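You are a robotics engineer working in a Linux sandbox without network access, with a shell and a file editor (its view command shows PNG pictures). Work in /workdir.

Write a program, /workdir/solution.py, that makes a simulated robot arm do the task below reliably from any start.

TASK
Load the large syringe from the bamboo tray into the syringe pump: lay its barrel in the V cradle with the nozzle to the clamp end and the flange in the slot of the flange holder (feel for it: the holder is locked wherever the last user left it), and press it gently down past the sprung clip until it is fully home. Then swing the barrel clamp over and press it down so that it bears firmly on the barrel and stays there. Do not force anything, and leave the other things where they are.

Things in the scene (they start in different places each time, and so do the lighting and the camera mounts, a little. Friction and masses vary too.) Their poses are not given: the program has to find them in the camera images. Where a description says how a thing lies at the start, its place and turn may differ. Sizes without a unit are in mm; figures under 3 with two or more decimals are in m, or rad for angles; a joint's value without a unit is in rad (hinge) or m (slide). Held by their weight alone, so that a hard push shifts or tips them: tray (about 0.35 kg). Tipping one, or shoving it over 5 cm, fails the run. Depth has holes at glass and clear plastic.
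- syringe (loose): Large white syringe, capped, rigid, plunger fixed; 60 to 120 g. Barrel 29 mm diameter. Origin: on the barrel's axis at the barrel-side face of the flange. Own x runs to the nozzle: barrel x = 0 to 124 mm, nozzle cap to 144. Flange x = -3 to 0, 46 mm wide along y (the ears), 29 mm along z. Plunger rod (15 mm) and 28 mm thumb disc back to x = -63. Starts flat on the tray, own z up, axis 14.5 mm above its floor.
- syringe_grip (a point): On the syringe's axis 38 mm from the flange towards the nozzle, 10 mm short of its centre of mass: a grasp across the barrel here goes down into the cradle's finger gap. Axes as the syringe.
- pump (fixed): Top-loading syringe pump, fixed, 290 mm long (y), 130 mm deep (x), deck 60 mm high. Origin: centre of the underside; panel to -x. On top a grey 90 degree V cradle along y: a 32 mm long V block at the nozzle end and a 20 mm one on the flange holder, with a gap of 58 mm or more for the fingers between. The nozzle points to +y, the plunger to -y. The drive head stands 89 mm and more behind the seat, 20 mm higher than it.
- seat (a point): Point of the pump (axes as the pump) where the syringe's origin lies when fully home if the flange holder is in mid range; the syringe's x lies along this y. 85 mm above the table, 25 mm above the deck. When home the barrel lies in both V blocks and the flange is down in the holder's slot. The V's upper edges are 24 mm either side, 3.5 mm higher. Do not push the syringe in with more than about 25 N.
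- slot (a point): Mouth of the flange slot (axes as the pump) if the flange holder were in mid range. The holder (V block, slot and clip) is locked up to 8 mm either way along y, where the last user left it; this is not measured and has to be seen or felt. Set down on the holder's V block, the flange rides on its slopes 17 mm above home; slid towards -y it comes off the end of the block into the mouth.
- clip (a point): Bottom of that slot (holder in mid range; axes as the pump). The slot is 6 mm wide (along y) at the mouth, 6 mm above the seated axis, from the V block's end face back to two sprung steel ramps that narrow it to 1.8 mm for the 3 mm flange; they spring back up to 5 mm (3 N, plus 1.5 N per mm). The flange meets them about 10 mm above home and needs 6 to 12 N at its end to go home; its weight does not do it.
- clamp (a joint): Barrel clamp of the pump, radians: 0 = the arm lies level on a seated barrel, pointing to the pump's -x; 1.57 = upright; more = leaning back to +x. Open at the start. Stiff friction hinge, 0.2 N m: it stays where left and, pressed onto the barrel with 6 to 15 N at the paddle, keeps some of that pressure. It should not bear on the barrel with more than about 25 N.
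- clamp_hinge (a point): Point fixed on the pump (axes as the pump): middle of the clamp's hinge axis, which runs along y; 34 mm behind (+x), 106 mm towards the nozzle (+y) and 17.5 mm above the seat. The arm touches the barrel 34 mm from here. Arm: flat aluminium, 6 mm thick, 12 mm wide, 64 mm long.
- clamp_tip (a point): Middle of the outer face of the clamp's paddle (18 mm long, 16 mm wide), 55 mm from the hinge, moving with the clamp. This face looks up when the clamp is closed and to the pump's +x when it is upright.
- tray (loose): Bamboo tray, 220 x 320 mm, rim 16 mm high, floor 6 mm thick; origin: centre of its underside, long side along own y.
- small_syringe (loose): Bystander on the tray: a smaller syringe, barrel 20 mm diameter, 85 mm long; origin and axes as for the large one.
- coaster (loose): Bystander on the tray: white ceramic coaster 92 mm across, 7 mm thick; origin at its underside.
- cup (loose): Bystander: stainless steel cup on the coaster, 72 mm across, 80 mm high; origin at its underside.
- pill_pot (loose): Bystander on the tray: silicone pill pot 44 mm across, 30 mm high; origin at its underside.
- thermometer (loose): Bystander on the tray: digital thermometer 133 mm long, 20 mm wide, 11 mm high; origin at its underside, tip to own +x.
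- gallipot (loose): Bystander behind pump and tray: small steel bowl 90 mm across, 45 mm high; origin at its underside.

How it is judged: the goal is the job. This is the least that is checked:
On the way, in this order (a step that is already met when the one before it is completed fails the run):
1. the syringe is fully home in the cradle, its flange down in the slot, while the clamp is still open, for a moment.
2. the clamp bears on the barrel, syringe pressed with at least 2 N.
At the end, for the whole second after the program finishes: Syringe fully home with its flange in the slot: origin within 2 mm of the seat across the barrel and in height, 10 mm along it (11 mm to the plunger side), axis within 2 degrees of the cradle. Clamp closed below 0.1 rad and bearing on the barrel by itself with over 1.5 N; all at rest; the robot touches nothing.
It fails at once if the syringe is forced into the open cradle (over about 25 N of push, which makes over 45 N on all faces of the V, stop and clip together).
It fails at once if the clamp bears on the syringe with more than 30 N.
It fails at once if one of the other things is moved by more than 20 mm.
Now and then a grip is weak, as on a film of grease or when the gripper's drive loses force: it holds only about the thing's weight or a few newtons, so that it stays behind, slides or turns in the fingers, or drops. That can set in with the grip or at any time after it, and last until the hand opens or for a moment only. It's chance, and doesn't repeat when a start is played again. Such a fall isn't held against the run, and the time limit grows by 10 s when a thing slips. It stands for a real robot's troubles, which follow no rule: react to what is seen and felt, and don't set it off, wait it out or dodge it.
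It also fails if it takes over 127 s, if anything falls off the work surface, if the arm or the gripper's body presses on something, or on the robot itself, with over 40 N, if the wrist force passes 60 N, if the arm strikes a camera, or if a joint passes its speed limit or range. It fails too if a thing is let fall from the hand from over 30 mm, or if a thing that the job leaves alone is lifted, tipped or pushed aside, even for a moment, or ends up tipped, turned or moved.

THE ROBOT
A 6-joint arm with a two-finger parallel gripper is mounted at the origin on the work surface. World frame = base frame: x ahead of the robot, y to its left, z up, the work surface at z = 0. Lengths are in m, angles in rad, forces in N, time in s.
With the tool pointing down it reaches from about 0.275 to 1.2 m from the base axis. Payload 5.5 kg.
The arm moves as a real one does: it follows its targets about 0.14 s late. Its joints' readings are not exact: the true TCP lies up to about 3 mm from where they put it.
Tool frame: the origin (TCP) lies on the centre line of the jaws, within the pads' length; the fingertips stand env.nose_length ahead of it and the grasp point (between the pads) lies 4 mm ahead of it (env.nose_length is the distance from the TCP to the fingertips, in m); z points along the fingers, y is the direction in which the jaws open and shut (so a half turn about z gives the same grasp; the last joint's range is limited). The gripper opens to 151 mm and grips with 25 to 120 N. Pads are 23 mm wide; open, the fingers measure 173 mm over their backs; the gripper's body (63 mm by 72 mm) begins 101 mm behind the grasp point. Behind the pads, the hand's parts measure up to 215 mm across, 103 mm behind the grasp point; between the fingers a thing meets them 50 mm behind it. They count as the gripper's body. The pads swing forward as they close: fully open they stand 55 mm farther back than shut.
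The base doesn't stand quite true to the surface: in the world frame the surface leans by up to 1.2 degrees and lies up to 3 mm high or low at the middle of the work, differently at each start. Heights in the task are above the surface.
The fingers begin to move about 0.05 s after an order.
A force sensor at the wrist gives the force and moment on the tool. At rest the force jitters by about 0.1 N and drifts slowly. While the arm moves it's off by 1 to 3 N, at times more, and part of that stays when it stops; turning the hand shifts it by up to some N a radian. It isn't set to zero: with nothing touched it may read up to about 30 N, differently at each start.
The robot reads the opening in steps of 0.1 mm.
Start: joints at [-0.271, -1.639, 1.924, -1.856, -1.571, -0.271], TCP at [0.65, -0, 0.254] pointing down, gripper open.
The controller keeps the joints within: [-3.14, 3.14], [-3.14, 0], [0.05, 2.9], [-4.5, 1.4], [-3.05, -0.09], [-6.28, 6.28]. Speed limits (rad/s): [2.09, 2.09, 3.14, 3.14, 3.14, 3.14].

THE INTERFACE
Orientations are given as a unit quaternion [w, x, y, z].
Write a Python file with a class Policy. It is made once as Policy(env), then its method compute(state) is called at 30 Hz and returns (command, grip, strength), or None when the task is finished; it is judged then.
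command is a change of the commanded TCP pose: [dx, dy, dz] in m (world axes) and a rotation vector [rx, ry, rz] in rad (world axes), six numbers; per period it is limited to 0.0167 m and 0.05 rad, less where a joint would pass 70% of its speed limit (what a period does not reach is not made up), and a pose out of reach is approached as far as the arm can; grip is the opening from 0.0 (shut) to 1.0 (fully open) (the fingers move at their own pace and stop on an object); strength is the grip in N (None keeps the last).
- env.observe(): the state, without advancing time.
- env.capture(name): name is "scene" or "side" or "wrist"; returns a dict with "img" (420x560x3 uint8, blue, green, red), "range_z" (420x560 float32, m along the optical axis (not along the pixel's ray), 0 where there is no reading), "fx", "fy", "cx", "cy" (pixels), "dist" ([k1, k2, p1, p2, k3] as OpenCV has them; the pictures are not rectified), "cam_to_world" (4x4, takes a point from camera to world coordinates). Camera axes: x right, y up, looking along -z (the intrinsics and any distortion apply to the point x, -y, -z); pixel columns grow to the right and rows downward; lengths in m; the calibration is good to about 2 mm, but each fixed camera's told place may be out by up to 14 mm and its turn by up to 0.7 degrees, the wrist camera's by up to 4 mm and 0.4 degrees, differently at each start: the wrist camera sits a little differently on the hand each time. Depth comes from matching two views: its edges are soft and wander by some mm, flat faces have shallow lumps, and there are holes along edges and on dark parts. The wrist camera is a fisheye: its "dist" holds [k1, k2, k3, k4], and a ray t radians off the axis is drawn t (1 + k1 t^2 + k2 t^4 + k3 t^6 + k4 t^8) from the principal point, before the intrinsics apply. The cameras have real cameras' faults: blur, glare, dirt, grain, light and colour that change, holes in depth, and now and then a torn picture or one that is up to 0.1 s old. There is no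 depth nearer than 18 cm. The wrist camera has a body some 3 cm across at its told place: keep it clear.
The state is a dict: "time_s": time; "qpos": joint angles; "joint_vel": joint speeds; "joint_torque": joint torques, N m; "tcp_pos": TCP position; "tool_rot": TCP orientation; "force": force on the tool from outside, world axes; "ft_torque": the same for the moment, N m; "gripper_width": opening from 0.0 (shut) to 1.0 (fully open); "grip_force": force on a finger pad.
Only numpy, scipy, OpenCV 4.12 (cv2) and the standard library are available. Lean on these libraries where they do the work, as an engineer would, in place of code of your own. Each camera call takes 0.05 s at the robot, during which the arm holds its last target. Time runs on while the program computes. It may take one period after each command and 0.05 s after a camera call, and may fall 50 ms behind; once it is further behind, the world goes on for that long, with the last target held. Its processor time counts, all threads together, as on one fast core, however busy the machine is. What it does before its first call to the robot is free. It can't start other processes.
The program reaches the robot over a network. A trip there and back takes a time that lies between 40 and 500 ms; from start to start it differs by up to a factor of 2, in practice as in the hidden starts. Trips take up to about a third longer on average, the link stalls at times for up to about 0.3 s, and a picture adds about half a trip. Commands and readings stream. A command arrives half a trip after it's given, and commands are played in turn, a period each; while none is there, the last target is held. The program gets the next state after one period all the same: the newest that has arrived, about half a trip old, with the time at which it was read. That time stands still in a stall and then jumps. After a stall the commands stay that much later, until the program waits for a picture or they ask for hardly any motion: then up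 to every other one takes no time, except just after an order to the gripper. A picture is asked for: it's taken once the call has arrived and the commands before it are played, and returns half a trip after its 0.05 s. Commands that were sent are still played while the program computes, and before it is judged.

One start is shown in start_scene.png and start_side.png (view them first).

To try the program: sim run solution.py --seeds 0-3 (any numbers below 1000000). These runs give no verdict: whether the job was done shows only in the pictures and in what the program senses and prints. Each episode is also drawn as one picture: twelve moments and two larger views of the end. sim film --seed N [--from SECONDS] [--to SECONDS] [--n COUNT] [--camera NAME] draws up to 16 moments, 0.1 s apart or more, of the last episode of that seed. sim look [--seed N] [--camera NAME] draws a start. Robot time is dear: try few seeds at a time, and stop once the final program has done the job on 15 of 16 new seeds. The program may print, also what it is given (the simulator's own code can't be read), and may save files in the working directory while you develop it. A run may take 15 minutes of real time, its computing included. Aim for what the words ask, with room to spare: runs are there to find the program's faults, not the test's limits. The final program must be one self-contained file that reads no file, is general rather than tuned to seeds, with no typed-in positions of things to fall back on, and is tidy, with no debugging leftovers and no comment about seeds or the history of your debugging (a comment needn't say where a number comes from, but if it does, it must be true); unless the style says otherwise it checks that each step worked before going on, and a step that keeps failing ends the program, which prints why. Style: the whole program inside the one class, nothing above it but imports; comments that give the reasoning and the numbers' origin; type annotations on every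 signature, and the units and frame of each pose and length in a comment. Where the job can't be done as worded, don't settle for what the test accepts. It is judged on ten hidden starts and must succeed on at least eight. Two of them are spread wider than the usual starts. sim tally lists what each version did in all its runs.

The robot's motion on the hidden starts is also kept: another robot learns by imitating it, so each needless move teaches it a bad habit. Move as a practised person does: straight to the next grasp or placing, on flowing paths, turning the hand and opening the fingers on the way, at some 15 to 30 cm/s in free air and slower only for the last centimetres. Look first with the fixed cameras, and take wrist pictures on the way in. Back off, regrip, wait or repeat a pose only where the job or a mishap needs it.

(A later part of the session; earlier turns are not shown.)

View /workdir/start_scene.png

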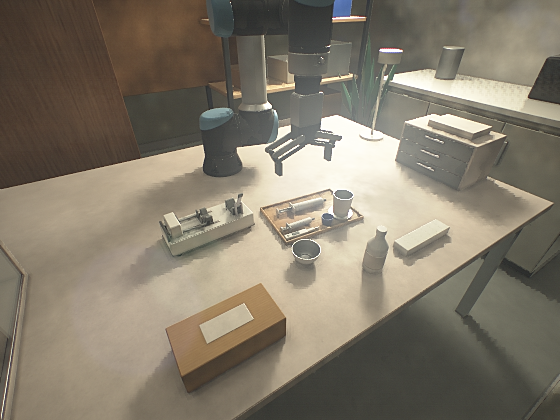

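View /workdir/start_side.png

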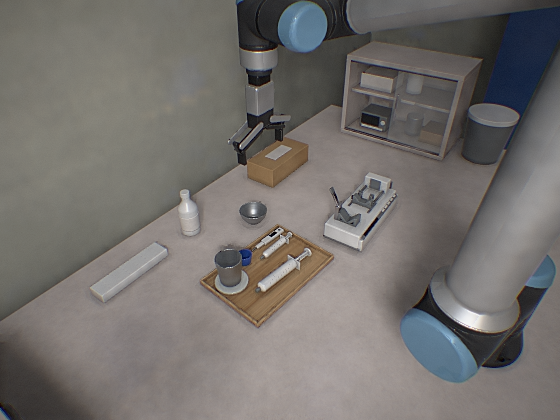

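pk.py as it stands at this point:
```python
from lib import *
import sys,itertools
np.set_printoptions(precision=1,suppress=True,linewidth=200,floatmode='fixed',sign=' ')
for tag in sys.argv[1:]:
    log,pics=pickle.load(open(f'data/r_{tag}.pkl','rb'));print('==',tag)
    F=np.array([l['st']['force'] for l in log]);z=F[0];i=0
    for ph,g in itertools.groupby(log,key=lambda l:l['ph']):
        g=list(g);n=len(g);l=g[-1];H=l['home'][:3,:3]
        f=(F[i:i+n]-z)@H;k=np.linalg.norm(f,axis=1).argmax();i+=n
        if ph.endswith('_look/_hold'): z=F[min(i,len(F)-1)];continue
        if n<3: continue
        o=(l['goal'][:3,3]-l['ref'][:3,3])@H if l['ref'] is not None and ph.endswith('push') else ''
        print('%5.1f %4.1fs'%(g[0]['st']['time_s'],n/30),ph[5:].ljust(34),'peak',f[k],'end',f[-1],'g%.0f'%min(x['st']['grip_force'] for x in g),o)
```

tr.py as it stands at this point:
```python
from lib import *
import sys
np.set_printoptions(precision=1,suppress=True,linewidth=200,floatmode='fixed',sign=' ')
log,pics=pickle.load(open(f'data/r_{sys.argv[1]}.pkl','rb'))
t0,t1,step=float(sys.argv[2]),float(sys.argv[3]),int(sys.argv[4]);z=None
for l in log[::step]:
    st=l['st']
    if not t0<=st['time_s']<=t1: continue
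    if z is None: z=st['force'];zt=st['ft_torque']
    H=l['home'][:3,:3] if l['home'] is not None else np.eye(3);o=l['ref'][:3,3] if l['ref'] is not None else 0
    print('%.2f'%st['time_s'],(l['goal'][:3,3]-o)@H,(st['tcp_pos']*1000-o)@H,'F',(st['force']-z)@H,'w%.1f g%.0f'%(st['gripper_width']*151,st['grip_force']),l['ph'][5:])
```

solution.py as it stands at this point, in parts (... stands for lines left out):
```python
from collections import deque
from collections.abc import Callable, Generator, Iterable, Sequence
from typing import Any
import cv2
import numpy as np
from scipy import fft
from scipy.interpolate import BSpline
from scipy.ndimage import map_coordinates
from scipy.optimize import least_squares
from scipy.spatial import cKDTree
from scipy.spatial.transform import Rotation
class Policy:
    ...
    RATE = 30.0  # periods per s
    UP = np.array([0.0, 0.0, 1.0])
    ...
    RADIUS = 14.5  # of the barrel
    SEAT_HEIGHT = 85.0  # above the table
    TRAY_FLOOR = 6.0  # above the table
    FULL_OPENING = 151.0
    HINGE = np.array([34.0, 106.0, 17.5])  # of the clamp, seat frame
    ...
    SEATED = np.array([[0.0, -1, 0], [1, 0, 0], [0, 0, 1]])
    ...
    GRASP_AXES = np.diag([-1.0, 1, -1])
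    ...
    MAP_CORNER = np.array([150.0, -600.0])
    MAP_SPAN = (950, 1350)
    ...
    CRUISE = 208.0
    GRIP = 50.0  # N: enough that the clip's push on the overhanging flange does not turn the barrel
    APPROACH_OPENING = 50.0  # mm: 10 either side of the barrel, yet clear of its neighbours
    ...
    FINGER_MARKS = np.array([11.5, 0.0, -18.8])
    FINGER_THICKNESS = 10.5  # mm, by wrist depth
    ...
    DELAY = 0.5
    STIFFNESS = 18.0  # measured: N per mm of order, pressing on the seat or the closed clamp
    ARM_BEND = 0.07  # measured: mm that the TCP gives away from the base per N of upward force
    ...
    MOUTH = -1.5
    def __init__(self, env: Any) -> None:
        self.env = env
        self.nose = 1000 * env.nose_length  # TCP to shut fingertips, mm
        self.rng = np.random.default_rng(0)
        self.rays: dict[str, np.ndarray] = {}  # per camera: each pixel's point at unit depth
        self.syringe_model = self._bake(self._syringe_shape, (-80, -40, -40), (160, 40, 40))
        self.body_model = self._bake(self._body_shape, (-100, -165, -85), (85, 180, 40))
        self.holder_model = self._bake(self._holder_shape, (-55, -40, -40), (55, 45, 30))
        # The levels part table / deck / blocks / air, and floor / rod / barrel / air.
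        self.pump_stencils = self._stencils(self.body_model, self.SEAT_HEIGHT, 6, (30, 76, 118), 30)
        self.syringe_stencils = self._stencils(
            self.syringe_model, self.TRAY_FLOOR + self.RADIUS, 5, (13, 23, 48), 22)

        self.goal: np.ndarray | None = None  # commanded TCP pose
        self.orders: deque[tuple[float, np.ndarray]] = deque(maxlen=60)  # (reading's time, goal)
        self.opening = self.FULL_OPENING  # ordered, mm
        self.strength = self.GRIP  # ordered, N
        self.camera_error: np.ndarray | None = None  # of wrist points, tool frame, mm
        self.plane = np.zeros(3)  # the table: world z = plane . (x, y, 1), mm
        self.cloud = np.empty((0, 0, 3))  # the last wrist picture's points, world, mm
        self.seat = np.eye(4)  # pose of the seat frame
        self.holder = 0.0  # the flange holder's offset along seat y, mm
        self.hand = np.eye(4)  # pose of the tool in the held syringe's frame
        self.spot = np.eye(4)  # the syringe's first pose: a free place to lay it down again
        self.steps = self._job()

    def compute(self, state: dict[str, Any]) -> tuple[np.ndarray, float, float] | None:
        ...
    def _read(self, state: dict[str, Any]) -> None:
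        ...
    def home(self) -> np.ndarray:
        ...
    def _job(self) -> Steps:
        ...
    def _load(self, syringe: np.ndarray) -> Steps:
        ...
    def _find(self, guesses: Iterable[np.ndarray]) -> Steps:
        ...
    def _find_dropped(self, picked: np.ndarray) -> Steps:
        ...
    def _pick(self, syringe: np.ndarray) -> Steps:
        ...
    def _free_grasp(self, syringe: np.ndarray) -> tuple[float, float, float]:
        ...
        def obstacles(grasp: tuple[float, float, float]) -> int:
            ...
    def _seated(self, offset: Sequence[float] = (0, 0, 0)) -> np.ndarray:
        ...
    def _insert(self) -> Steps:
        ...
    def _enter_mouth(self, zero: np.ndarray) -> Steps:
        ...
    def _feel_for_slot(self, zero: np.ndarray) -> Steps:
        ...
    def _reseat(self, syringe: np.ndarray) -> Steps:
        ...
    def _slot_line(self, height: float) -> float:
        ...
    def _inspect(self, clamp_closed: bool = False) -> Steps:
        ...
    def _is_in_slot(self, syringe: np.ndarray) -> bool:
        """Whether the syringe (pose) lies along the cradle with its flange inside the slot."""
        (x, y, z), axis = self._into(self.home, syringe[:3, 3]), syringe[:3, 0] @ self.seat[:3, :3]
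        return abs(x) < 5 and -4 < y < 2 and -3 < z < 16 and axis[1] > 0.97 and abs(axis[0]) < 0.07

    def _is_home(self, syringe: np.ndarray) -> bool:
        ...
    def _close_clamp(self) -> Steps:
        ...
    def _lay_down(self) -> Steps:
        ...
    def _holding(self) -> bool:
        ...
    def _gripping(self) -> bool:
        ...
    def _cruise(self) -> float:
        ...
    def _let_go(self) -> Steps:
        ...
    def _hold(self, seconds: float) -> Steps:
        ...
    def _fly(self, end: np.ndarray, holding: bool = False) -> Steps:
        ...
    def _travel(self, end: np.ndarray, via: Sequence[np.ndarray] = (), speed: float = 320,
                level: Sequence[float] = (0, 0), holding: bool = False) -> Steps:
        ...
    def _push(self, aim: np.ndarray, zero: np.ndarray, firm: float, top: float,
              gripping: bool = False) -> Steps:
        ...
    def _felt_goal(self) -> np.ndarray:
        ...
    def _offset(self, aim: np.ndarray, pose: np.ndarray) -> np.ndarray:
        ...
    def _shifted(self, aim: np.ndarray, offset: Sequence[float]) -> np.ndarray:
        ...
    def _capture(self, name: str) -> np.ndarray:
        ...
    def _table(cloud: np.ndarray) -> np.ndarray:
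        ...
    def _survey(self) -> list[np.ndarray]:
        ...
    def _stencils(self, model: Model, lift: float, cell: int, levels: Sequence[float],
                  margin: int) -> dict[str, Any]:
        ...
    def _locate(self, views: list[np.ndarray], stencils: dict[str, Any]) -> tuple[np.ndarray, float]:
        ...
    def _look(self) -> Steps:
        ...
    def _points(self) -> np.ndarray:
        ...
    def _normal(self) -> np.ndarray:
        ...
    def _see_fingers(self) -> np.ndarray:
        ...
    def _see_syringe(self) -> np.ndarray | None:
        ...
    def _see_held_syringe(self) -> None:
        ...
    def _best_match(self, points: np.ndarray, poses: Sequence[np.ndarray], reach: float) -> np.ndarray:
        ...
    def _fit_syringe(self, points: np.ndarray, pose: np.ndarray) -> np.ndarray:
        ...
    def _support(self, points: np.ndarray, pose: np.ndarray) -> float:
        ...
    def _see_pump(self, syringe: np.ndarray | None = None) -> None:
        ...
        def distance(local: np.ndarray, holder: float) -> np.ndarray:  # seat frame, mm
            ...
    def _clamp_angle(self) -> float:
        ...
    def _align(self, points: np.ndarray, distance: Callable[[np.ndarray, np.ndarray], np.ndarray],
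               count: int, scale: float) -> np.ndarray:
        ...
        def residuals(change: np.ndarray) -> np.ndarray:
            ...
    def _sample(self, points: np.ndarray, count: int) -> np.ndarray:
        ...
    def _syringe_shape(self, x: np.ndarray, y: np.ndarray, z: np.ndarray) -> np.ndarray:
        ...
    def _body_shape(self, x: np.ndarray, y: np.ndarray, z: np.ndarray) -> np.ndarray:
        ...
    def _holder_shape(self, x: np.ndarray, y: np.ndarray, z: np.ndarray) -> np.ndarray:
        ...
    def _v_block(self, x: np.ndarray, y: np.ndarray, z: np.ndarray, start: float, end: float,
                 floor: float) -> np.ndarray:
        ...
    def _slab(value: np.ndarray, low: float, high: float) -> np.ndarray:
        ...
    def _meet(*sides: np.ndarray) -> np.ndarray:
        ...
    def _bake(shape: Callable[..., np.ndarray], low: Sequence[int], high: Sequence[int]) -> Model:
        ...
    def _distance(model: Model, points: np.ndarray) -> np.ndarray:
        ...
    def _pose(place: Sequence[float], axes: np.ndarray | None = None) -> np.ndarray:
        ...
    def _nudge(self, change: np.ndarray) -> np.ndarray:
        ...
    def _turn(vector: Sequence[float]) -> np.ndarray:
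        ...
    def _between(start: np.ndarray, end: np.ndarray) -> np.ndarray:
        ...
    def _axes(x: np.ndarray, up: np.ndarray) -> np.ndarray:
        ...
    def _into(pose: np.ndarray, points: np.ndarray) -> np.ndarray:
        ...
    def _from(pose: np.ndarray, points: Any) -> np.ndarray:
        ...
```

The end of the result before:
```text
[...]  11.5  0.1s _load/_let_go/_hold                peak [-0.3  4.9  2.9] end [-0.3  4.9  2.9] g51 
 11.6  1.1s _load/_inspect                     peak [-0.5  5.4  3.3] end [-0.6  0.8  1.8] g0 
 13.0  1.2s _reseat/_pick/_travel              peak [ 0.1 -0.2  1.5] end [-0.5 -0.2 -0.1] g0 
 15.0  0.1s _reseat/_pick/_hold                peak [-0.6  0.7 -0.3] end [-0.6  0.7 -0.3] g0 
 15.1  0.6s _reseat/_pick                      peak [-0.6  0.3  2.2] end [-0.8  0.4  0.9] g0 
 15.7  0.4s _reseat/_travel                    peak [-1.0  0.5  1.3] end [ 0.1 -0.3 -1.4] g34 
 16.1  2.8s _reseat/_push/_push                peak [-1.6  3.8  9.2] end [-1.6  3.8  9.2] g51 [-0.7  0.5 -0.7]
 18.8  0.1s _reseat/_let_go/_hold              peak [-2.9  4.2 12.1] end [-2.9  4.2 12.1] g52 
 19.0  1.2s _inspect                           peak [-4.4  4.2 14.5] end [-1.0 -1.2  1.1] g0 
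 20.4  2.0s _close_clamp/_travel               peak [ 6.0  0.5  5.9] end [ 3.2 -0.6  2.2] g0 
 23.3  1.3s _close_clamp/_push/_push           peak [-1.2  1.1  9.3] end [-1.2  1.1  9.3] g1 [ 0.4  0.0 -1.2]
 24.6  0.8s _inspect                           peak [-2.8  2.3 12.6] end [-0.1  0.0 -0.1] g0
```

```bash
cd /workdir; python3 - <<'E'
s=open('solution.py').read()
s=s.replace("abs(x) < 5 and -4 < y < 2 and -3 < z < 16 and","abs(x) < 5 and abs(y) < 6 and -3 < z < 15 and")
s=s.replace("""        self.spot = np.eye(4)""","""        self.last_held = np.eye(4)  # TCP pose when the syringe was last felt in the hand
        self.spot = np.eye(4)""")
open('solution.py','w').write(s)
E
cat > drop.py <<'E'

_B2 = Policy
class Policy(_B2):
    n=0
    def compute(s, st):
        r=super().compute(st)
        if r is None: return r
        ph=s.log[-1]['ph']
        d=np.linalg.norm((s.goal-s.seat)[:2,3]); up=s.goal[2,3]
        mode=MODES[s.tag]
        go = '_load/_fly' in ph and {'tray':up>150,'mid':d<260 and up>190,'pump':d<75 and up>190,'turn':up>150}[mode]
        if go or s.n: s.n+=1
        if mode=='turn' and 0<s.n<=8: return r[0],28.95/151,r[2]
        if mode!='turn' and 0<s.n<=8: return r[0],36/151,r[2]
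        return r
MODES={'3680':'mid','7462':'pump','0013':'tray','5261':'turn'}
E
F='paddle|drawn|fingers'
cat solution.py hook.py drop.py > dev.py; sim run dev.py --seeds 0-3 | grep -v -E "$F"
```

```text
seed 0: ran (31.39 s, 1.23 s of it while the program computed)
  peaks (forces smoothed over 0.04 s; joint_speed as a share of its limit): {'wrist_N': 19.54, 'joint_speed': 0.33}
  printed:
    TAG 3680
       locate [408. 261.  85.] 6.045907912056787 3.3704333
       locate [ 495.  -257.5   20.5] 1.7409250452619789 3.5952878
       support 4707 27
       ends [ 209.95 -478.14  -62.73  171.01 -380.64  -61.55]
    The syringe slipped out of the hand.
       locate [452.5   5.   20.5] 1.5268308192677915 2.7280183
       support 4464 0
       ends [ 108.31 -237.14  -65.8    87.56 -134.21  -64.76]
       pump [1.47 5.67 7.29] [ 0.58 -0.67 -0.06] 4.64039189346802 0.7809375 471
       support 2844 0
       hand [36.16 -0.01 13.4 ] [ 1.16 -0.16  0.2 ] 2844
       support 5112 144
       pump [ 0.35 -0.51 -0.69] [-0.02 -0.05  0.1 ] 7.296788235825512 0.7521875 458
       ends [  0.25  -0.11   0.26  -0.03 104.89   0.29]
       clamp 2.039655422825167
       support 4176 774
       pump [-0.    1.39  0.74] [-0.1   0.18  0.05] 7.743198542069252 0.7003125 409
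       ends [ -0.11  -1.15   0.67  -0.57 103.84   0.37]
    Done: the syringe is home and the clamp is pressed on it.
seed 1: stopped at 18.27 s: the force at the wrist passed 60 N (18.27 s, 0.74 s of it while the program computed)
  peaks (forces smoothed over 0.04 s; joint_speed as a share of its limit): {'wrist_N': 63.26, 'joint_speed': 0.53}
  printed:
    TAG 7462
       locate [ 492. -207.   85.] 0.1672546529862158 3.592142
       locate [465.  112.5  20.5] 1.590232987943527 3.4695296
       support 4491 0
       ends [ 34.74 328.84 -61.32  47.84 433.02 -61.34]
    The syringe slipped out of the hand.
       locate [595.  175.   20.5] 2.2872453909823625 2.5271726
       support 4644 270
       ends [  0.62  18.98  -2.81  -7.17 123.26   6.69]
       pump [0.13 0.2  3.49] [0.26 0.29 3.75] -0.6924464054866648 0.77125 488
       support 2475 0
       hand [27.06 -3.2  11.7 ] [19.79 -0.28 -1.31] 2475
seed 2: ran (29.53 s, 1.16 s of it while the program computed)
  peaks (forces smoothed over 0.04 s; joint_speed as a share of its limit): {'wrist_N': 14.21, 'joint_speed': 0.32}
  printed:
    TAG 0013
       locate [450. 198.  85.] 6.0609985532573285 3.507299
       locate [ 537.5 -227.5   20.5] 1.5310938237406009 3.3815222
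       support 4959 27
       ends [ 178.25 -400.34  -66.97  160.15 -296.92  -65.74]
    The syringe slipped out of the hand.
       locate [ 537.5 -242.5   20.5] 1.5690264100810671 3.7361717
       support 5031 27
       ends [ 183.09 -417.8   -67.23  160.41 -315.29  -66.02]
       pump [-4.85 -7.23  2.92] [ 0.84 -0.7   1.02] 6.282602825507864 0.7675 492
       support 3042 0
       hand [38.11  0.14 12.6 ] [ 0.3  -0.02  0.01] 3042
       support 5346 144
       pump [ 0.06 -0.84 -0.03] [-0.1   0.26  0.23] 4.67938366319961 0.74375 445
       ends [  0.07   0.6    0.37  -0.02 105.6    0.17]
       clamp 1.943424746935529
       support 4419 846
       pump [ 0.4   1.57 -0.29] [-0.06  0.27 -0.08] 6.094431923347838 0.7134375 448
       ends [ -0.77  -1.02   0.28   0.   103.98   0.36]
    Done: the syringe is home and the clamp is pressed on it.
seed 3: ran (35.0 s, 1.49 s of it while the program computed)
  peaks (forces smoothed over 0.04 s; joint_speed as a share of its limit): {'wrist_N': 23.13, 'joint_speed': 0.58}
  printed:
    TAG 5261
       locate [ 534. -114.   85.] -0.0313457053741761 3.4856381
       locate [450.  222.5  20.5] 1.4116818798794004 3.4495466
       support 4869 0
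       ends [-91.13 334.14 -65.71 -78.13 438.33 -64.75]
       pump [-0.88 -2.02 -1.3 ] [ 0.49 -1.84  4.28] 1.903133983405604 0.7715625 511
       support 2970 0
       hand [38.01  0.54 12.65] [-0.07 -0.12 -0.08] 2970
       support 5148 126
       pump [ 0.28 -0.79 -0.66] [-0.09  0.18  0.2 ] 3.265268430055147 0.730625 490
       ends [  0.48   1.15  12.13   1.49 105.62   1.68]
    The syringe stands high in the slot; pressing it home.
       support 5076 72
       pump [-0.08  0.35  0.08] [-0.09 -0.04 -0.03] 3.585782228524231 0.711875 478
       ends [  1.2    1.23   5.15   1.39 106.21   3.13]
    The syringe stands high in the slot; pressing it home.
       support 5211 108
       pump [-0.12  0.1   0.02] [ 0.02  0.06 -0.17] 4.274189324777376 0.7578125 515
       ends [ -0.11   0.1    0.3   -0.17 105.1   -0.19]
       clamp 1.9815046720843112
       support 4113 837
       pump [0.16 0.84 0.39] [-0.12  0.01  0.17] 4.2584583382689125 0.6878125 436
       ends [ -0.52  -1.92   0.18  -0.54 103.08   0.29]
    Done: the syringe is home and the clamp is pressed on it.
4 run
```

```bash
cd /workdir; python3 pk.py 5261 3680; python3 tr.py 5261 9 14.5 5;  python3 tr.py 5261 16.5 22 5; sim film --seed 1 --from 7 --to 18.2 --n 12 --camera wrist
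```

```text
== 5261
  0.0  1.9s _find/_fly/_travel                 peak [ 1.0 -2.1 -0.2] end [-0.7  0.5  0.5] g0 
  3.1  0.9s _load/_pick/_travel                peak [ 1.2 -0.3  2.0] end [ 0.0  0.1  1.0] g0 
  4.7  0.1s _load/_pick/_hold                  peak [ 1.0 -0.2  0.5] end [ 0.6 -0.4  0.5] g0 
  4.8  0.6s _load/_pick                        peak [-2.5 -1.7 10.4] end [-2.5 -1.7 10.4] g0 
  5.3  2.3s _load/_fly/_travel                 peak [-2.4 -1.8 10.8] end [ 0.6 -1.0  0.4] g1 
  7.9  0.8s _load/_insert/_travel              peak [ 0.9  1.8  0.1] end [ 0.1  0.8 -0.2] g20 
  9.4  1.9s _load/_insert/_enter_mouth         peak [ 0.3  1.0 -1.7] end [ 0.3  1.5 -0.7] g19 
 11.3  0.6s _load/_insert/_push                peak [-0.2  2.4  0.8] end [ 0.0  1.8  0.4] g19 [-0.1 -0.5  3.7]
 11.9  0.1s _load/_let_go/_hold                peak [-1.0  1.3  2.3] end [-1.0  0.8  2.1] g19 
 12.0  1.2s _load/_inspect                     peak [-1.1  1.2  2.7] end [ 0.6  1.0  0.5] g0 
 13.5  1.2s _reseat/_pick/_travel              peak [-2.6 -0.7  0.6] end [-1.6 -0.2 -0.3] g0 
 15.4  0.1s _reseat/_pick/_hold                peak [-1.5 -0.7 -0.4] end [-1.5 -0.7 -0.4] g0 
 15.5  0.6s _reseat/_pick                      peak [-4.4 -0.7  6.1] end [-4.4 -0.7  6.1] g0 
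 16.1  0.4s _reseat/_travel                    peak [-4.7 -0.7  4.6] end [-2.7 -1.6  0.8] g44 
 16.5  0.9s _reseat/_push                      peak [-0.8  4.5  3.6] end [-1.0  0.2 -0.5] g43 [-0.6 -0.4  1.7]
 17.4  0.1s _reseat/_let_go/_hold              peak [-1.3  0.0  0.2] end [-0.7 -0.4  0.0] g5 
 17.5  1.2s _inspect                           peak [-2.2 -0.7  4.3] end [-1.5 -0.2  0.4] g0 
 19.0  1.2s _reseat/_pick/_travel              peak [-2.3 -1.8  0.2] end [-1.5 -1.2 -0.5] g0 
 20.9  0.1s _reseat/_pick/_hold                peak [-1.1 -0.9 -0.1] end [-0.4 -0.9  0.0] g0 
 21.0  0.6s _reseat/_pick                      peak [-3.7 -0.9  1.0] end [-2.5 -0.7  2.5] g0 
 21.6  0.2s _reseat/_travel                    peak [-2.8 -0.4  2.9] end [ 0.1 -2.1 -3.3] g40 
 21.8  3.5s _reseat/_push                      peak [-9.8  9.2 18.9] end [-5.4  2.5 10.6] g51 [-2.0  1.3  0.0]
 25.2  0.1s _reseat/_let_go/_hold              peak [-5.5  2.4 11.5] end [-5.5  2.4 11.5] g52 
 25.4  1.2s _inspect                           peak [-5.1  2.4 11.6] end [-1.0 -0.9  0.3] g0 
 26.8  2.1s _close_clamp/_travel               peak [ 8.8  0.9  8.6] end [ 3.3 -0.4  1.6] g0 
 29.6  2.1s _close_clamp/_push                 peak [-1.3  0.9  8.5] end [-1.3  0.9  8.5] g1 [ 0.4 -0.0 -2.1]
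 31.7  0.8s _inspect                           peak [-2.9  1.7 11.4] end [-1.0 -1.3 -0.6] g0 
== 3680
  0.0  1.5s _find/_fly/_travel                 peak [ 1.9 -2.0  1.0] end [ 1.9 -2.0  1.0] g0 
  2.9  0.9s _load/_pick/_travel                peak [ 0.5 -0.2  1.8] end [ 0.5  0.8  0.4] g0 
  4.6  0.1s _load/_pick/_hold                  peak [ 0.8 -0.5  0.7] end [ 0.7 -0.5  0.5] g0 
  4.7  0.7s _load/_pick                        peak [-2.9  1.5 11.6] end [-0.1  0.1  4.2] g0 
  5.4  2.9s _load/_fly/_travel                 peak [-2.9  2.0 14.1] end [-0.0 -0.1  1.0] g0 
  8.2  1.4s _load/_find_dropped/_find/_fly/_travel peak [ 0.6 -2.7  2.4] end [ 0.6 -2.7  2.4] g0 
 11.1  0.9s _load/_pick/_travel                peak [-0.1  2.2  2.0] end [ 0.2  1.2  1.7] g0 
 12.8  0.1s _load/_pick/_hold                  peak [-0.4  0.9  1.9] end [ 0.3  1.1  0.9] g0 
 12.9  0.6s _load/_pick                        peak [-2.4  1.5 10.2] end [-2.4  1.5 10.2] g0 
 13.5  2.1s _load/_fly/_travel                 peak [-1.8  1.5 10.1] end [-0.2  1.1 -0.1] g31 
 15.8  0.8s _load/_insert/_travel              peak [ 0.1 -1.4 -0.2] end [ 0.1 -1.4 -0.2] g51 
 17.5  2.0s _load/_insert/_enter_mouth         peak [ 0.4 -0.7 -1.4] end [ 0.2 -1.0 -0.1] g51 
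 19.4  2.8s _load/_insert/_push                peak [-7.5 -4.3 18.5] end [-4.8 -3.0 15.1] g51 [-1.1 -1.0 -0.3]
 22.2  0.1s _load/_let_go/_hold                peak [-3.7 -2.1 12.6] end [-1.3 -0.2  8.1] g52 
 22.3  1.2s _load/_inspect                     peak [-1.1  0.3  7.7] end [-0.2 -2.0  1.6] g0 
 23.8  2.1s _close_clamp/_travel               peak [10.8 -2.7  9.6] end [ 4.3 -1.2  0.6] g0 
 26.8  1.2s _close_clamp/_push                 peak [-0.0 -2.9  7.8] end [-0.0 -2.9  7.8] g1 [ 0.4  0.0 -1.0]
 27.9  0.8s _inspect                           peak [-2.0 -4.5 11.9] end [ 0.1 -0.5 -1.4] g0 
9.14 [ 0.6 -0.2 45.0] [   8.5   15.4  105.1] F [ 0.0  0.0  0.0] w27.6 g20 _load/_insert/_travel
9.31 [ 0.0 -1.5 26.6] [  5.6   9.4  88.1] F [-0.8 -0.4  0.2] w27.6 g20 _load/_insert/_travel
9.47 [ 0.0 -1.5 22.6] [  2.5   3.2  64.0] F [-0.7 -0.7 -0.5] w27.6 g20 _load/_insert/_enter_mouth
9.64 [ 0.0 -1.5 21.6] [ 0.5 -0.4 40.2] F [-0.8  0.3 -1.5] w27.6 g20 _load/_insert/_enter_mouth
9.81 [ 0.0 -1.5 20.6] [-0.2 -1.2 26.0] F [-0.5 -0.1 -1.8] w27.6 g20 _load/_insert/_enter_mouth
9.97 [-0.0 -1.5 19.6] [-0.1 -1.4 22.6] F [-0.3 -0.3 -1.0] w27.6 g20 _load/_insert/_enter_mouth
10.14 [-0.0 -1.5 18.6] [-0.1 -1.5 21.3] F [-0.6  0.1 -0.6] w27.6 g20 _load/_insert/_enter_mouth
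10.31 [-0.0 -1.5 17.6] [-0.1 -1.5 20.3] F [-0.6 -0.3 -0.7] w27.6 g20 _load/_insert/_enter_mouth
10.47 [-0.0 -1.5 16.6] [-0.1 -1.5 19.3] F [-0.8 -0.1 -0.9] w27.6 g20 _load/_insert/_enter_mouth
10.64 [ 0.0 -1.5 15.6] [-0.1 -1.5 18.3] F [-0.8 -0.0 -1.0] w27.6 g20 _load/_insert/_enter_mouth
10.80 [ 0.0 -1.5 14.6] [-0.1 -1.5 17.4] F [-0.5  0.1 -0.8] w27.6 g20 _load/_insert/_enter_mouth
10.97 [ 0.0 -1.5 13.6] [-0.1 -1.5 16.3] F [-0.4 -0.1 -0.8] w27.6 g20 _load/_insert/_enter_mouth
11.14 [-0.0 -1.5 12.6] [-0.1 -1.4 15.3] F [-0.3  0.5 -0.8] w27.6 g20 _load/_insert/_enter_mouth
11.30 [-0.0 -1.5 11.6] [-0.1 -1.4 14.4] F [-0.5  0.4 -0.8] w27.6 g19 _load/_insert/_enter_mouth
11.47 [-0.0 -1.0  9.3] [-0.1 -1.4 13.3] F [-0.7  0.7 -0.9] w27.6 g19 _load/_insert/_push
11.64 [ 0.0 -0.6  6.9] [-0.1 -1.4 12.3] F [-0.6  0.5 -0.8] w27.6 g19 _load/_insert/_push
11.81 [-0.0 -0.5  4.6] [-0.0 -1.2 11.0] F [-1.2  0.9  0.0] w27.6 g19 _load/_insert/_push
11.97 [-0.1 -0.5  3.7] [-0.0 -0.9  8.9] F [-1.8 -0.1  1.9] w27.6 g20 _load/_let_go/_hold
12.14 [-0.1 -0.4  9.9] [ 0.0 -0.7  6.6] F [-1.8 -0.0  2.3] w27.6 g21 _load/_inspect
12.31 [  1.7   0.9  31.7] [-0.1 -0.5  4.4] F [-0.3  0.1 -0.2] w34.0 g0 _load/_inspect
12.47 [  9.6   7.2  62.2] [-0.3 -0.4  4.4] F [-0.6 -0.2 -1.0] w41.9 g0 _load/_inspect
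12.64 [ 28.4  22.0  89.1] [-0.0 -0.1 14.6] F [-0.2 -0.6 -1.1] w41.9 g0 _load/_inspect
12.81 [  53.2   41.5  102.9] [  3.2   2.2  38.1] F [-0.8 -0.3 -0.3] w40.5 g0 _load/_inspect
12.97 [  74.0   57.8  106.9] [ 13.9  10.2  67.6] F [-0.7 -0.1 -0.1] w14.4 g0 _load/_inspect
13.14 [  84.2   65.8  107.4] [ 34.2  25.8  91.5] F [-0.5 -0.0  0.5] w0.0 g0 _load/_inspect
13.31 [  84.5   66.1  107.4] [  57.6   44.4  103.3] F [-0.6  0.0  0.7] w-0.0 g0 _load/_inspect/_look/_hold
13.47 [  84.1   65.4  107.8] [  75.7   58.6  107.1] F [ 0.7  0.4  0.1] w-0.0 g0 _reseat/_pick/_travel
14.38 [  73.5   58.5  108.4] [  84.4   65.6  107.7] F [-0.5  0.2 -0.1] w0.0 g0 _reseat/_pick/_travel
16.54 [-0.0 -1.4 11.7] [ 0.6  2.0  8.5] F [ 0.0  0.0  0.0] w25.5 g51 _reseat/_push
16.71 [ 0.0 -1.0  9.4] [  0.3   0.7  10.5] F [ 0.5  2.6  0.8] w25.5 g51 _reseat/_push
16.88 [ 0.0 -0.6  7.1] [ 0.0 -0.9 12.4] F [-0.1  3.4  0.9] w25.5 g51 _reseat/_push
17.04 [-0.1 -0.5  4.7] [ 0.1 -1.0 11.2] F [ 0.2  4.4  3.4] w25.5 g51 _reseat/_push
17.21 [-0.4 -0.4  2.6] [ 0.1 -0.5  8.9] F [ 0.2  4.6  4.7] w25.5 g51 _reseat/_push
17.38 [-0.6 -0.4  1.7] [-0.0 -0.5  6.6] F [-0.1  0.3  0.6] w26.0 g43 _reseat/_push
17.54 [-0.6 -0.4  2.1] [-0.1 -0.5  4.3] F [ 0.4 -0.3  1.3] w28.7 g5 _inspect
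17.71 [-0.3 -0.1 15.1] [-0.3 -0.5  2.6] F [ 0.6 -1.6  3.3] w25.3 g55 _inspect
17.88 [  3.2   2.5  41.6] [-0.6 -0.4  1.8] F [ 0.0 -0.2  0.9] w41.3 g0 _inspect
18.04 [ 14.9  11.6  72.8] [-0.8 -0.2  4.7] F [-0.3 -0.7 -0.1] w41.9 g0 _inspect
18.21 [ 37.2  28.7  95.6] [  0.2   0.5  20.7] F [ 0.3 -0.9  0.3] w41.9 g0 _inspect
18.38 [  61.6   47.5  105.1] [  5.7   4.4  48.1] F [-1.2 -0.4  0.8] w30.4 g0 _inspect
18.54 [  79.0   60.9  107.1] [ 20.1  15.1  77.3] F [-0.3 -0.3  1.7] w3.7 g0 _inspect
18.71 [  83.9   64.7  107.2] [ 42.7  32.3  97.0] F [-0.3  0.0  0.8] w0.0 g0 _inspect/_look/_hold
18.87 [  83.9   64.7  107.2] [  64.1   49.0  104.9] F [-0.1  0.1  1.6] w-0.0 g0 _inspect/_look/_hold
19.77 [  81.1   62.5  107.4] [  84.0   64.6  107.2] F [-0.2 -0.4  1.1] w0.0 g0 _reseat/_pick/_travel
19.93 [  65.8   51.2  107.1] [  84.0   64.6  107.2] F [-0.3 -0.3  1.1] w0.0 g0 _reseat/_pick/_travel
20.10 [  42.1   33.5  100.6] [  83.7   64.3  107.3] F [ 0.4 -0.3  0.8] w7.6 g0 _reseat/_pick/_travel
20.27 [ 19.0  16.2  80.2] [  77.1   59.4  107.5] F [ 0.7  0.0  1.0] w34.3 g0 _reseat/_pick/_travel
20.43 [  6.1   6.1  49.3] [  60.7   47.1  106.0] F [ 0.1 -0.4  1.1] w50.0 g0 _reseat/_pick/_travel
20.60 [  1.9   2.6  21.3] [ 36.4  28.7  95.7] F [-0.3 -0.5  2.2] w50.0 g0 _reseat/_pick/_travel
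20.77 [ 1.2  1.9  5.2] [ 16.4  13.5  72.1] F [-1.6 -1.1  0.6] w50.0 g0 _reseat/_pick/_travel
20.93 [ 1.2  1.8  3.6] [  5.7   5.5  42.1] F [ 0.1 -0.5  1.4] w50.0 g0 _reseat/_pick/_hold
21.10 [ 1.2  1.8  4.0] [  1.9   2.6  17.3] F [-0.6 -0.4  0.2] w50.0 g0 _reseat/_pick
21.27 [ 1.2  1.8  4.4] [ 1.1  2.0  5.7] F [-0.2 -0.1 -0.2] w50.0 g0 _reseat/_pick
21.43 [ 1.2  1.8  4.4] [ 1.1  1.9  3.9] F [ 0.1 -0.3  0.8] w33.0 g0 _reseat/_pick
21.60 [ 0.9  1.0  4.9] [ 1.2  1.5  4.1] F [-2.1 -0.2  2.0] w25.5 g51 _reseat/_travel
21.77 [-0.0 -0.5  5.7] [ 1.1  1.5  4.2] F [ 0.6 -1.8 -2.0] w25.5 g51 _reseat/_push
21.93 [-0.3 -0.4  3.4] [ 1.2  1.5  4.3] F [ 1.2 -1.4 -2.0] w25.5 g51 _reseat/_push
picture: /workdir/pics/part_0_1.png
```

View /workdir/pics/part_0_1.png

```bash
cd /workdir; python3 tr.py 5261 21.5 24 4; python3 tr.py 3680 19.3 22.5 4
```

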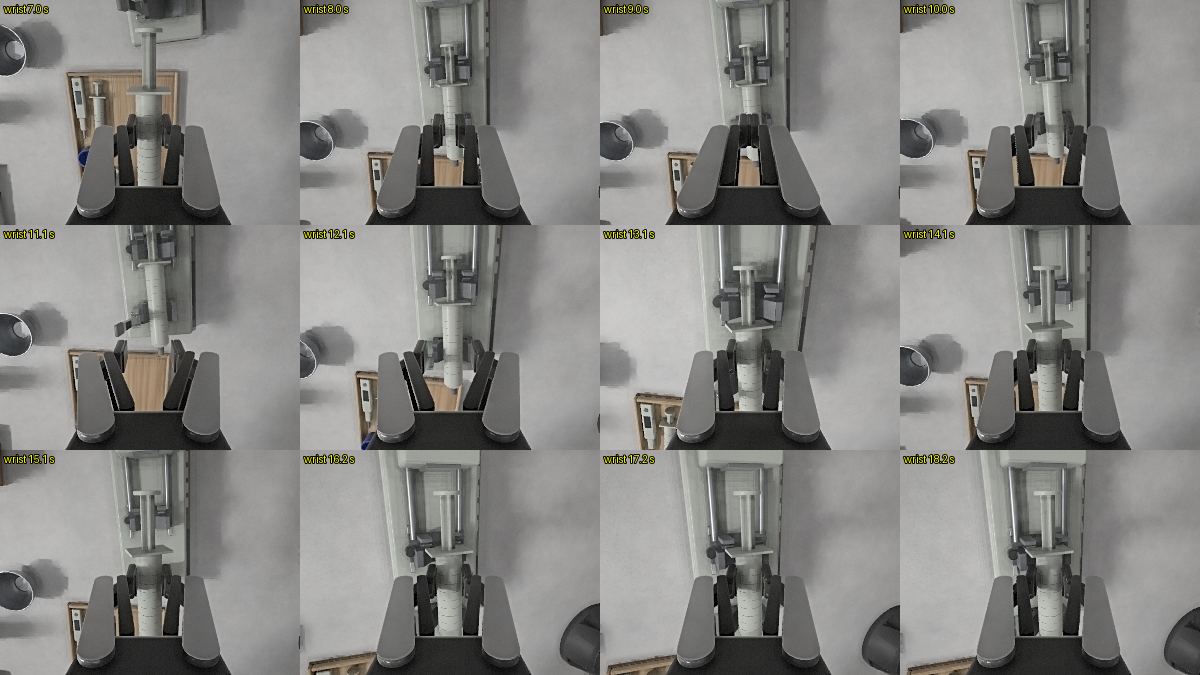

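```text
21.50 [ 1.2  1.8  4.4] [ 1.1  1.8  3.9] F [ 0.0  0.0  0.0] w27.7 g18 _reseat/_pick
21.63 [ 0.6  0.5  5.3] [ 1.2  1.5  4.1] F [ 1.3 -0.9 -3.9] w25.5 g51 _reseat/_travel
21.77 [-0.0 -0.5  5.7] [ 1.1  1.5  4.2] F [ 2.7 -1.8 -6.1] w25.5 g51 _reseat/_push
21.90 [-0.2 -0.5  3.8] [ 1.1  1.5  4.3] F [ 3.1 -1.9 -6.6] w25.5 g51 _reseat/_push
22.03 [-0.5 -0.4  2.3] [ 0.8  1.3  4.6] F [ 3.5  3.2 -5.2] w25.5 g51 _reseat/_push
22.17 [-0.6 -0.4  1.6] [ 0.2  0.4  5.4] F [ 3.3  4.6 -4.1] w25.5 g51 _reseat/_push
22.30 [-0.7 -0.4  1.4] [-0.1  0.1  4.5] F [ 2.4  5.6 -2.3] w25.5 g51 _reseat/_push
22.43 [-0.7 -0.4  1.2] [-0.4  0.1  2.8] F [ 2.3  5.6 -2.3] w25.5 g51 _reseat/_push
22.57 [-0.7 -0.4  1.0] [-0.7  0.2  1.8] F [ 2.0  5.9 -0.8] w25.5 g51 _reseat/_push
22.70 [-0.7 -0.4  0.9] [-0.7  0.1  1.6] F [-1.6  7.3  5.9] w25.5 g52 _reseat/_push
22.83 [-0.9  0.0  0.9] [-0.7  0.1  1.4] F [-3.6  8.1 10.1] w25.5 g53 _reseat/_push
22.97 [-1.1  0.2  1.3] [-0.7  0.1  1.3] F [-5.7  8.8 14.0] w25.5 g53 _reseat/_push
23.10 [-1.3  0.3  1.3] [-0.6  0.1  1.3] F [-7.1  9.5 16.1] w25.5 g53 _reseat/_push
23.23 [-1.2  0.3  1.3] [-0.7  0.2  1.3] F [-4.4  7.3 12.7] w25.5 g53 _reseat/_push
23.37 [-1.1  0.3  1.2] [-0.9  0.3  1.4] F [ 0.5  4.0  2.1] w25.5 g52 _reseat/_push
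23.50 [-1.1  0.5  1.0] [-1.2  0.6  1.2] F [ 2.3  4.4 -1.5] w25.5 g51 _reseat/_push
23.63 [-1.2  0.6  0.8] [-1.3  0.7  1.2] F [ 2.2  4.6 -1.4] w25.5 g51 _reseat/_push
23.76 [-1.3  0.6  0.6] [-1.2  0.7  1.1] F [ 1.0  5.1  0.3] w25.5 g52 _reseat/_push
23.90 [-1.3  0.7  0.6] [-1.2  0.7  1.1] F [-0.7  4.4  3.6] w25.5 g52 _reseat/_push
19.34 [-0.0 -1.5 11.7] [-0.1 -1.5 14.9] F [ 0.0  0.0  0.0] w25.5 g51 _load/_insert/_enter_mouth
19.47 [-0.0 -1.2 10.4] [-0.0 -1.5 14.2] F [-0.1  0.6  0.7] w25.5 g51 _load/_insert/_push
19.61 [ 0.0 -0.8  8.5] [ 0.0 -1.4 13.4] F [ 0.2  2.3  1.4] w25.5 g51 _load/_insert/_push
19.74 [-0.0 -0.6  6.7] [ 0.1 -1.2 12.8] F [-0.1  3.0  2.4] w25.5 g51 _load/_insert/_push
19.88 [-0.0 -0.5  4.8] [ 0.2 -1.2 12.0] F [-0.2  3.1  2.5] w25.5 g51 _load/_insert/_push
20.01 [-0.2 -0.7  2.9] [ 0.2 -0.8 10.7] F [-0.1  3.6  2.5] w25.5 g51 _load/_insert/_push
20.14 [-0.3 -0.9  1.6] [ 0.2 -0.6  8.9] F [-0.1  1.4  3.8] w25.5 g51 _load/_insert/_push
20.27 [-0.4 -1.0  1.1] [ 0.2 -0.5  7.1] F [ 0.3  0.3  2.2] w25.5 g51 _load/_insert/_push
20.41 [-0.5 -1.0  0.8] [ 0.0 -0.5  5.0] F [-0.2  0.2  2.4] w25.5 g51 _load/_insert/_push
20.53 [-0.5 -1.0  0.6] [-0.0 -0.6  3.3] F [ 0.4  1.1  2.2] w25.5 g51 _load/_insert/_push
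20.68 [-0.5 -1.0  0.4] [-0.2 -0.7  2.0] F [ 0.5  2.3  1.7] w25.5 g51 _load/_insert/_push
20.79 [-0.5 -1.0  0.2] [-0.3 -0.7  1.4] F [ 0.4  2.8  1.8] w25.5 g51 _load/_insert/_push
20.94 [-0.4 -0.9  0.1] [-0.3 -0.7  1.0] F [ 0.2  2.9  1.8] w25.5 g51 _load/_insert/_push
21.06 [-0.4 -0.8 -0.1] [-0.3 -0.7  0.9] F [ 0.2  3.1  1.9] w25.5 g51 _load/_insert/_push
21.20 [-0.4 -0.8 -0.3] [-0.3 -0.7  0.6] F [ 0.0  3.3  1.9] w25.5 g51 _load/_insert/_push
21.34 [-0.5 -0.8 -0.5] [-0.3 -0.7  0.5] F [-0.4  3.0  3.0] w25.5 g51 _load/_insert/_push
21.47 [-0.6 -0.8 -0.5] [-0.3 -0.6  0.4] F [-2.9  0.9  7.5] w25.5 g51 _load/_insert/_push
21.61 [-0.7 -0.8 -0.5] [-0.3 -0.6  0.3] F [-5.1 -1.1 12.3] w25.6 g52 _load/_insert/_push
21.73 [-0.8 -0.9 -0.3] [-0.3 -0.6  0.2] F [-6.5 -2.5 16.0] w25.6 g52 _load/_insert/_push
21.88 [-1.0 -1.0 -0.3] [-0.3 -0.6  0.1] F [-7.9 -3.7 18.4] w25.6 g53 _load/_insert/_push
22.01 [-1.0 -1.0 -0.3] [-0.3 -0.6  0.1] F [-6.9 -3.2 17.9] w25.6 g53 _load/_insert/_push
22.14 [-1.1 -1.0 -0.3] [-0.4 -0.6  0.1] F [-5.3 -2.4 16.2] w25.6 g52 _load/_insert/_push
22.27 [-1.1 -1.0 -0.3] [-0.5 -0.6  0.2] F [-2.2  0.2  9.7] w25.5 g52 _load/_let_go/_hold
22.40 [-1.1 -1.0  3.3] [-0.6 -0.7  0.2] F [-0.7  1.8  6.6] w25.5 g51 _load/_inspect
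```

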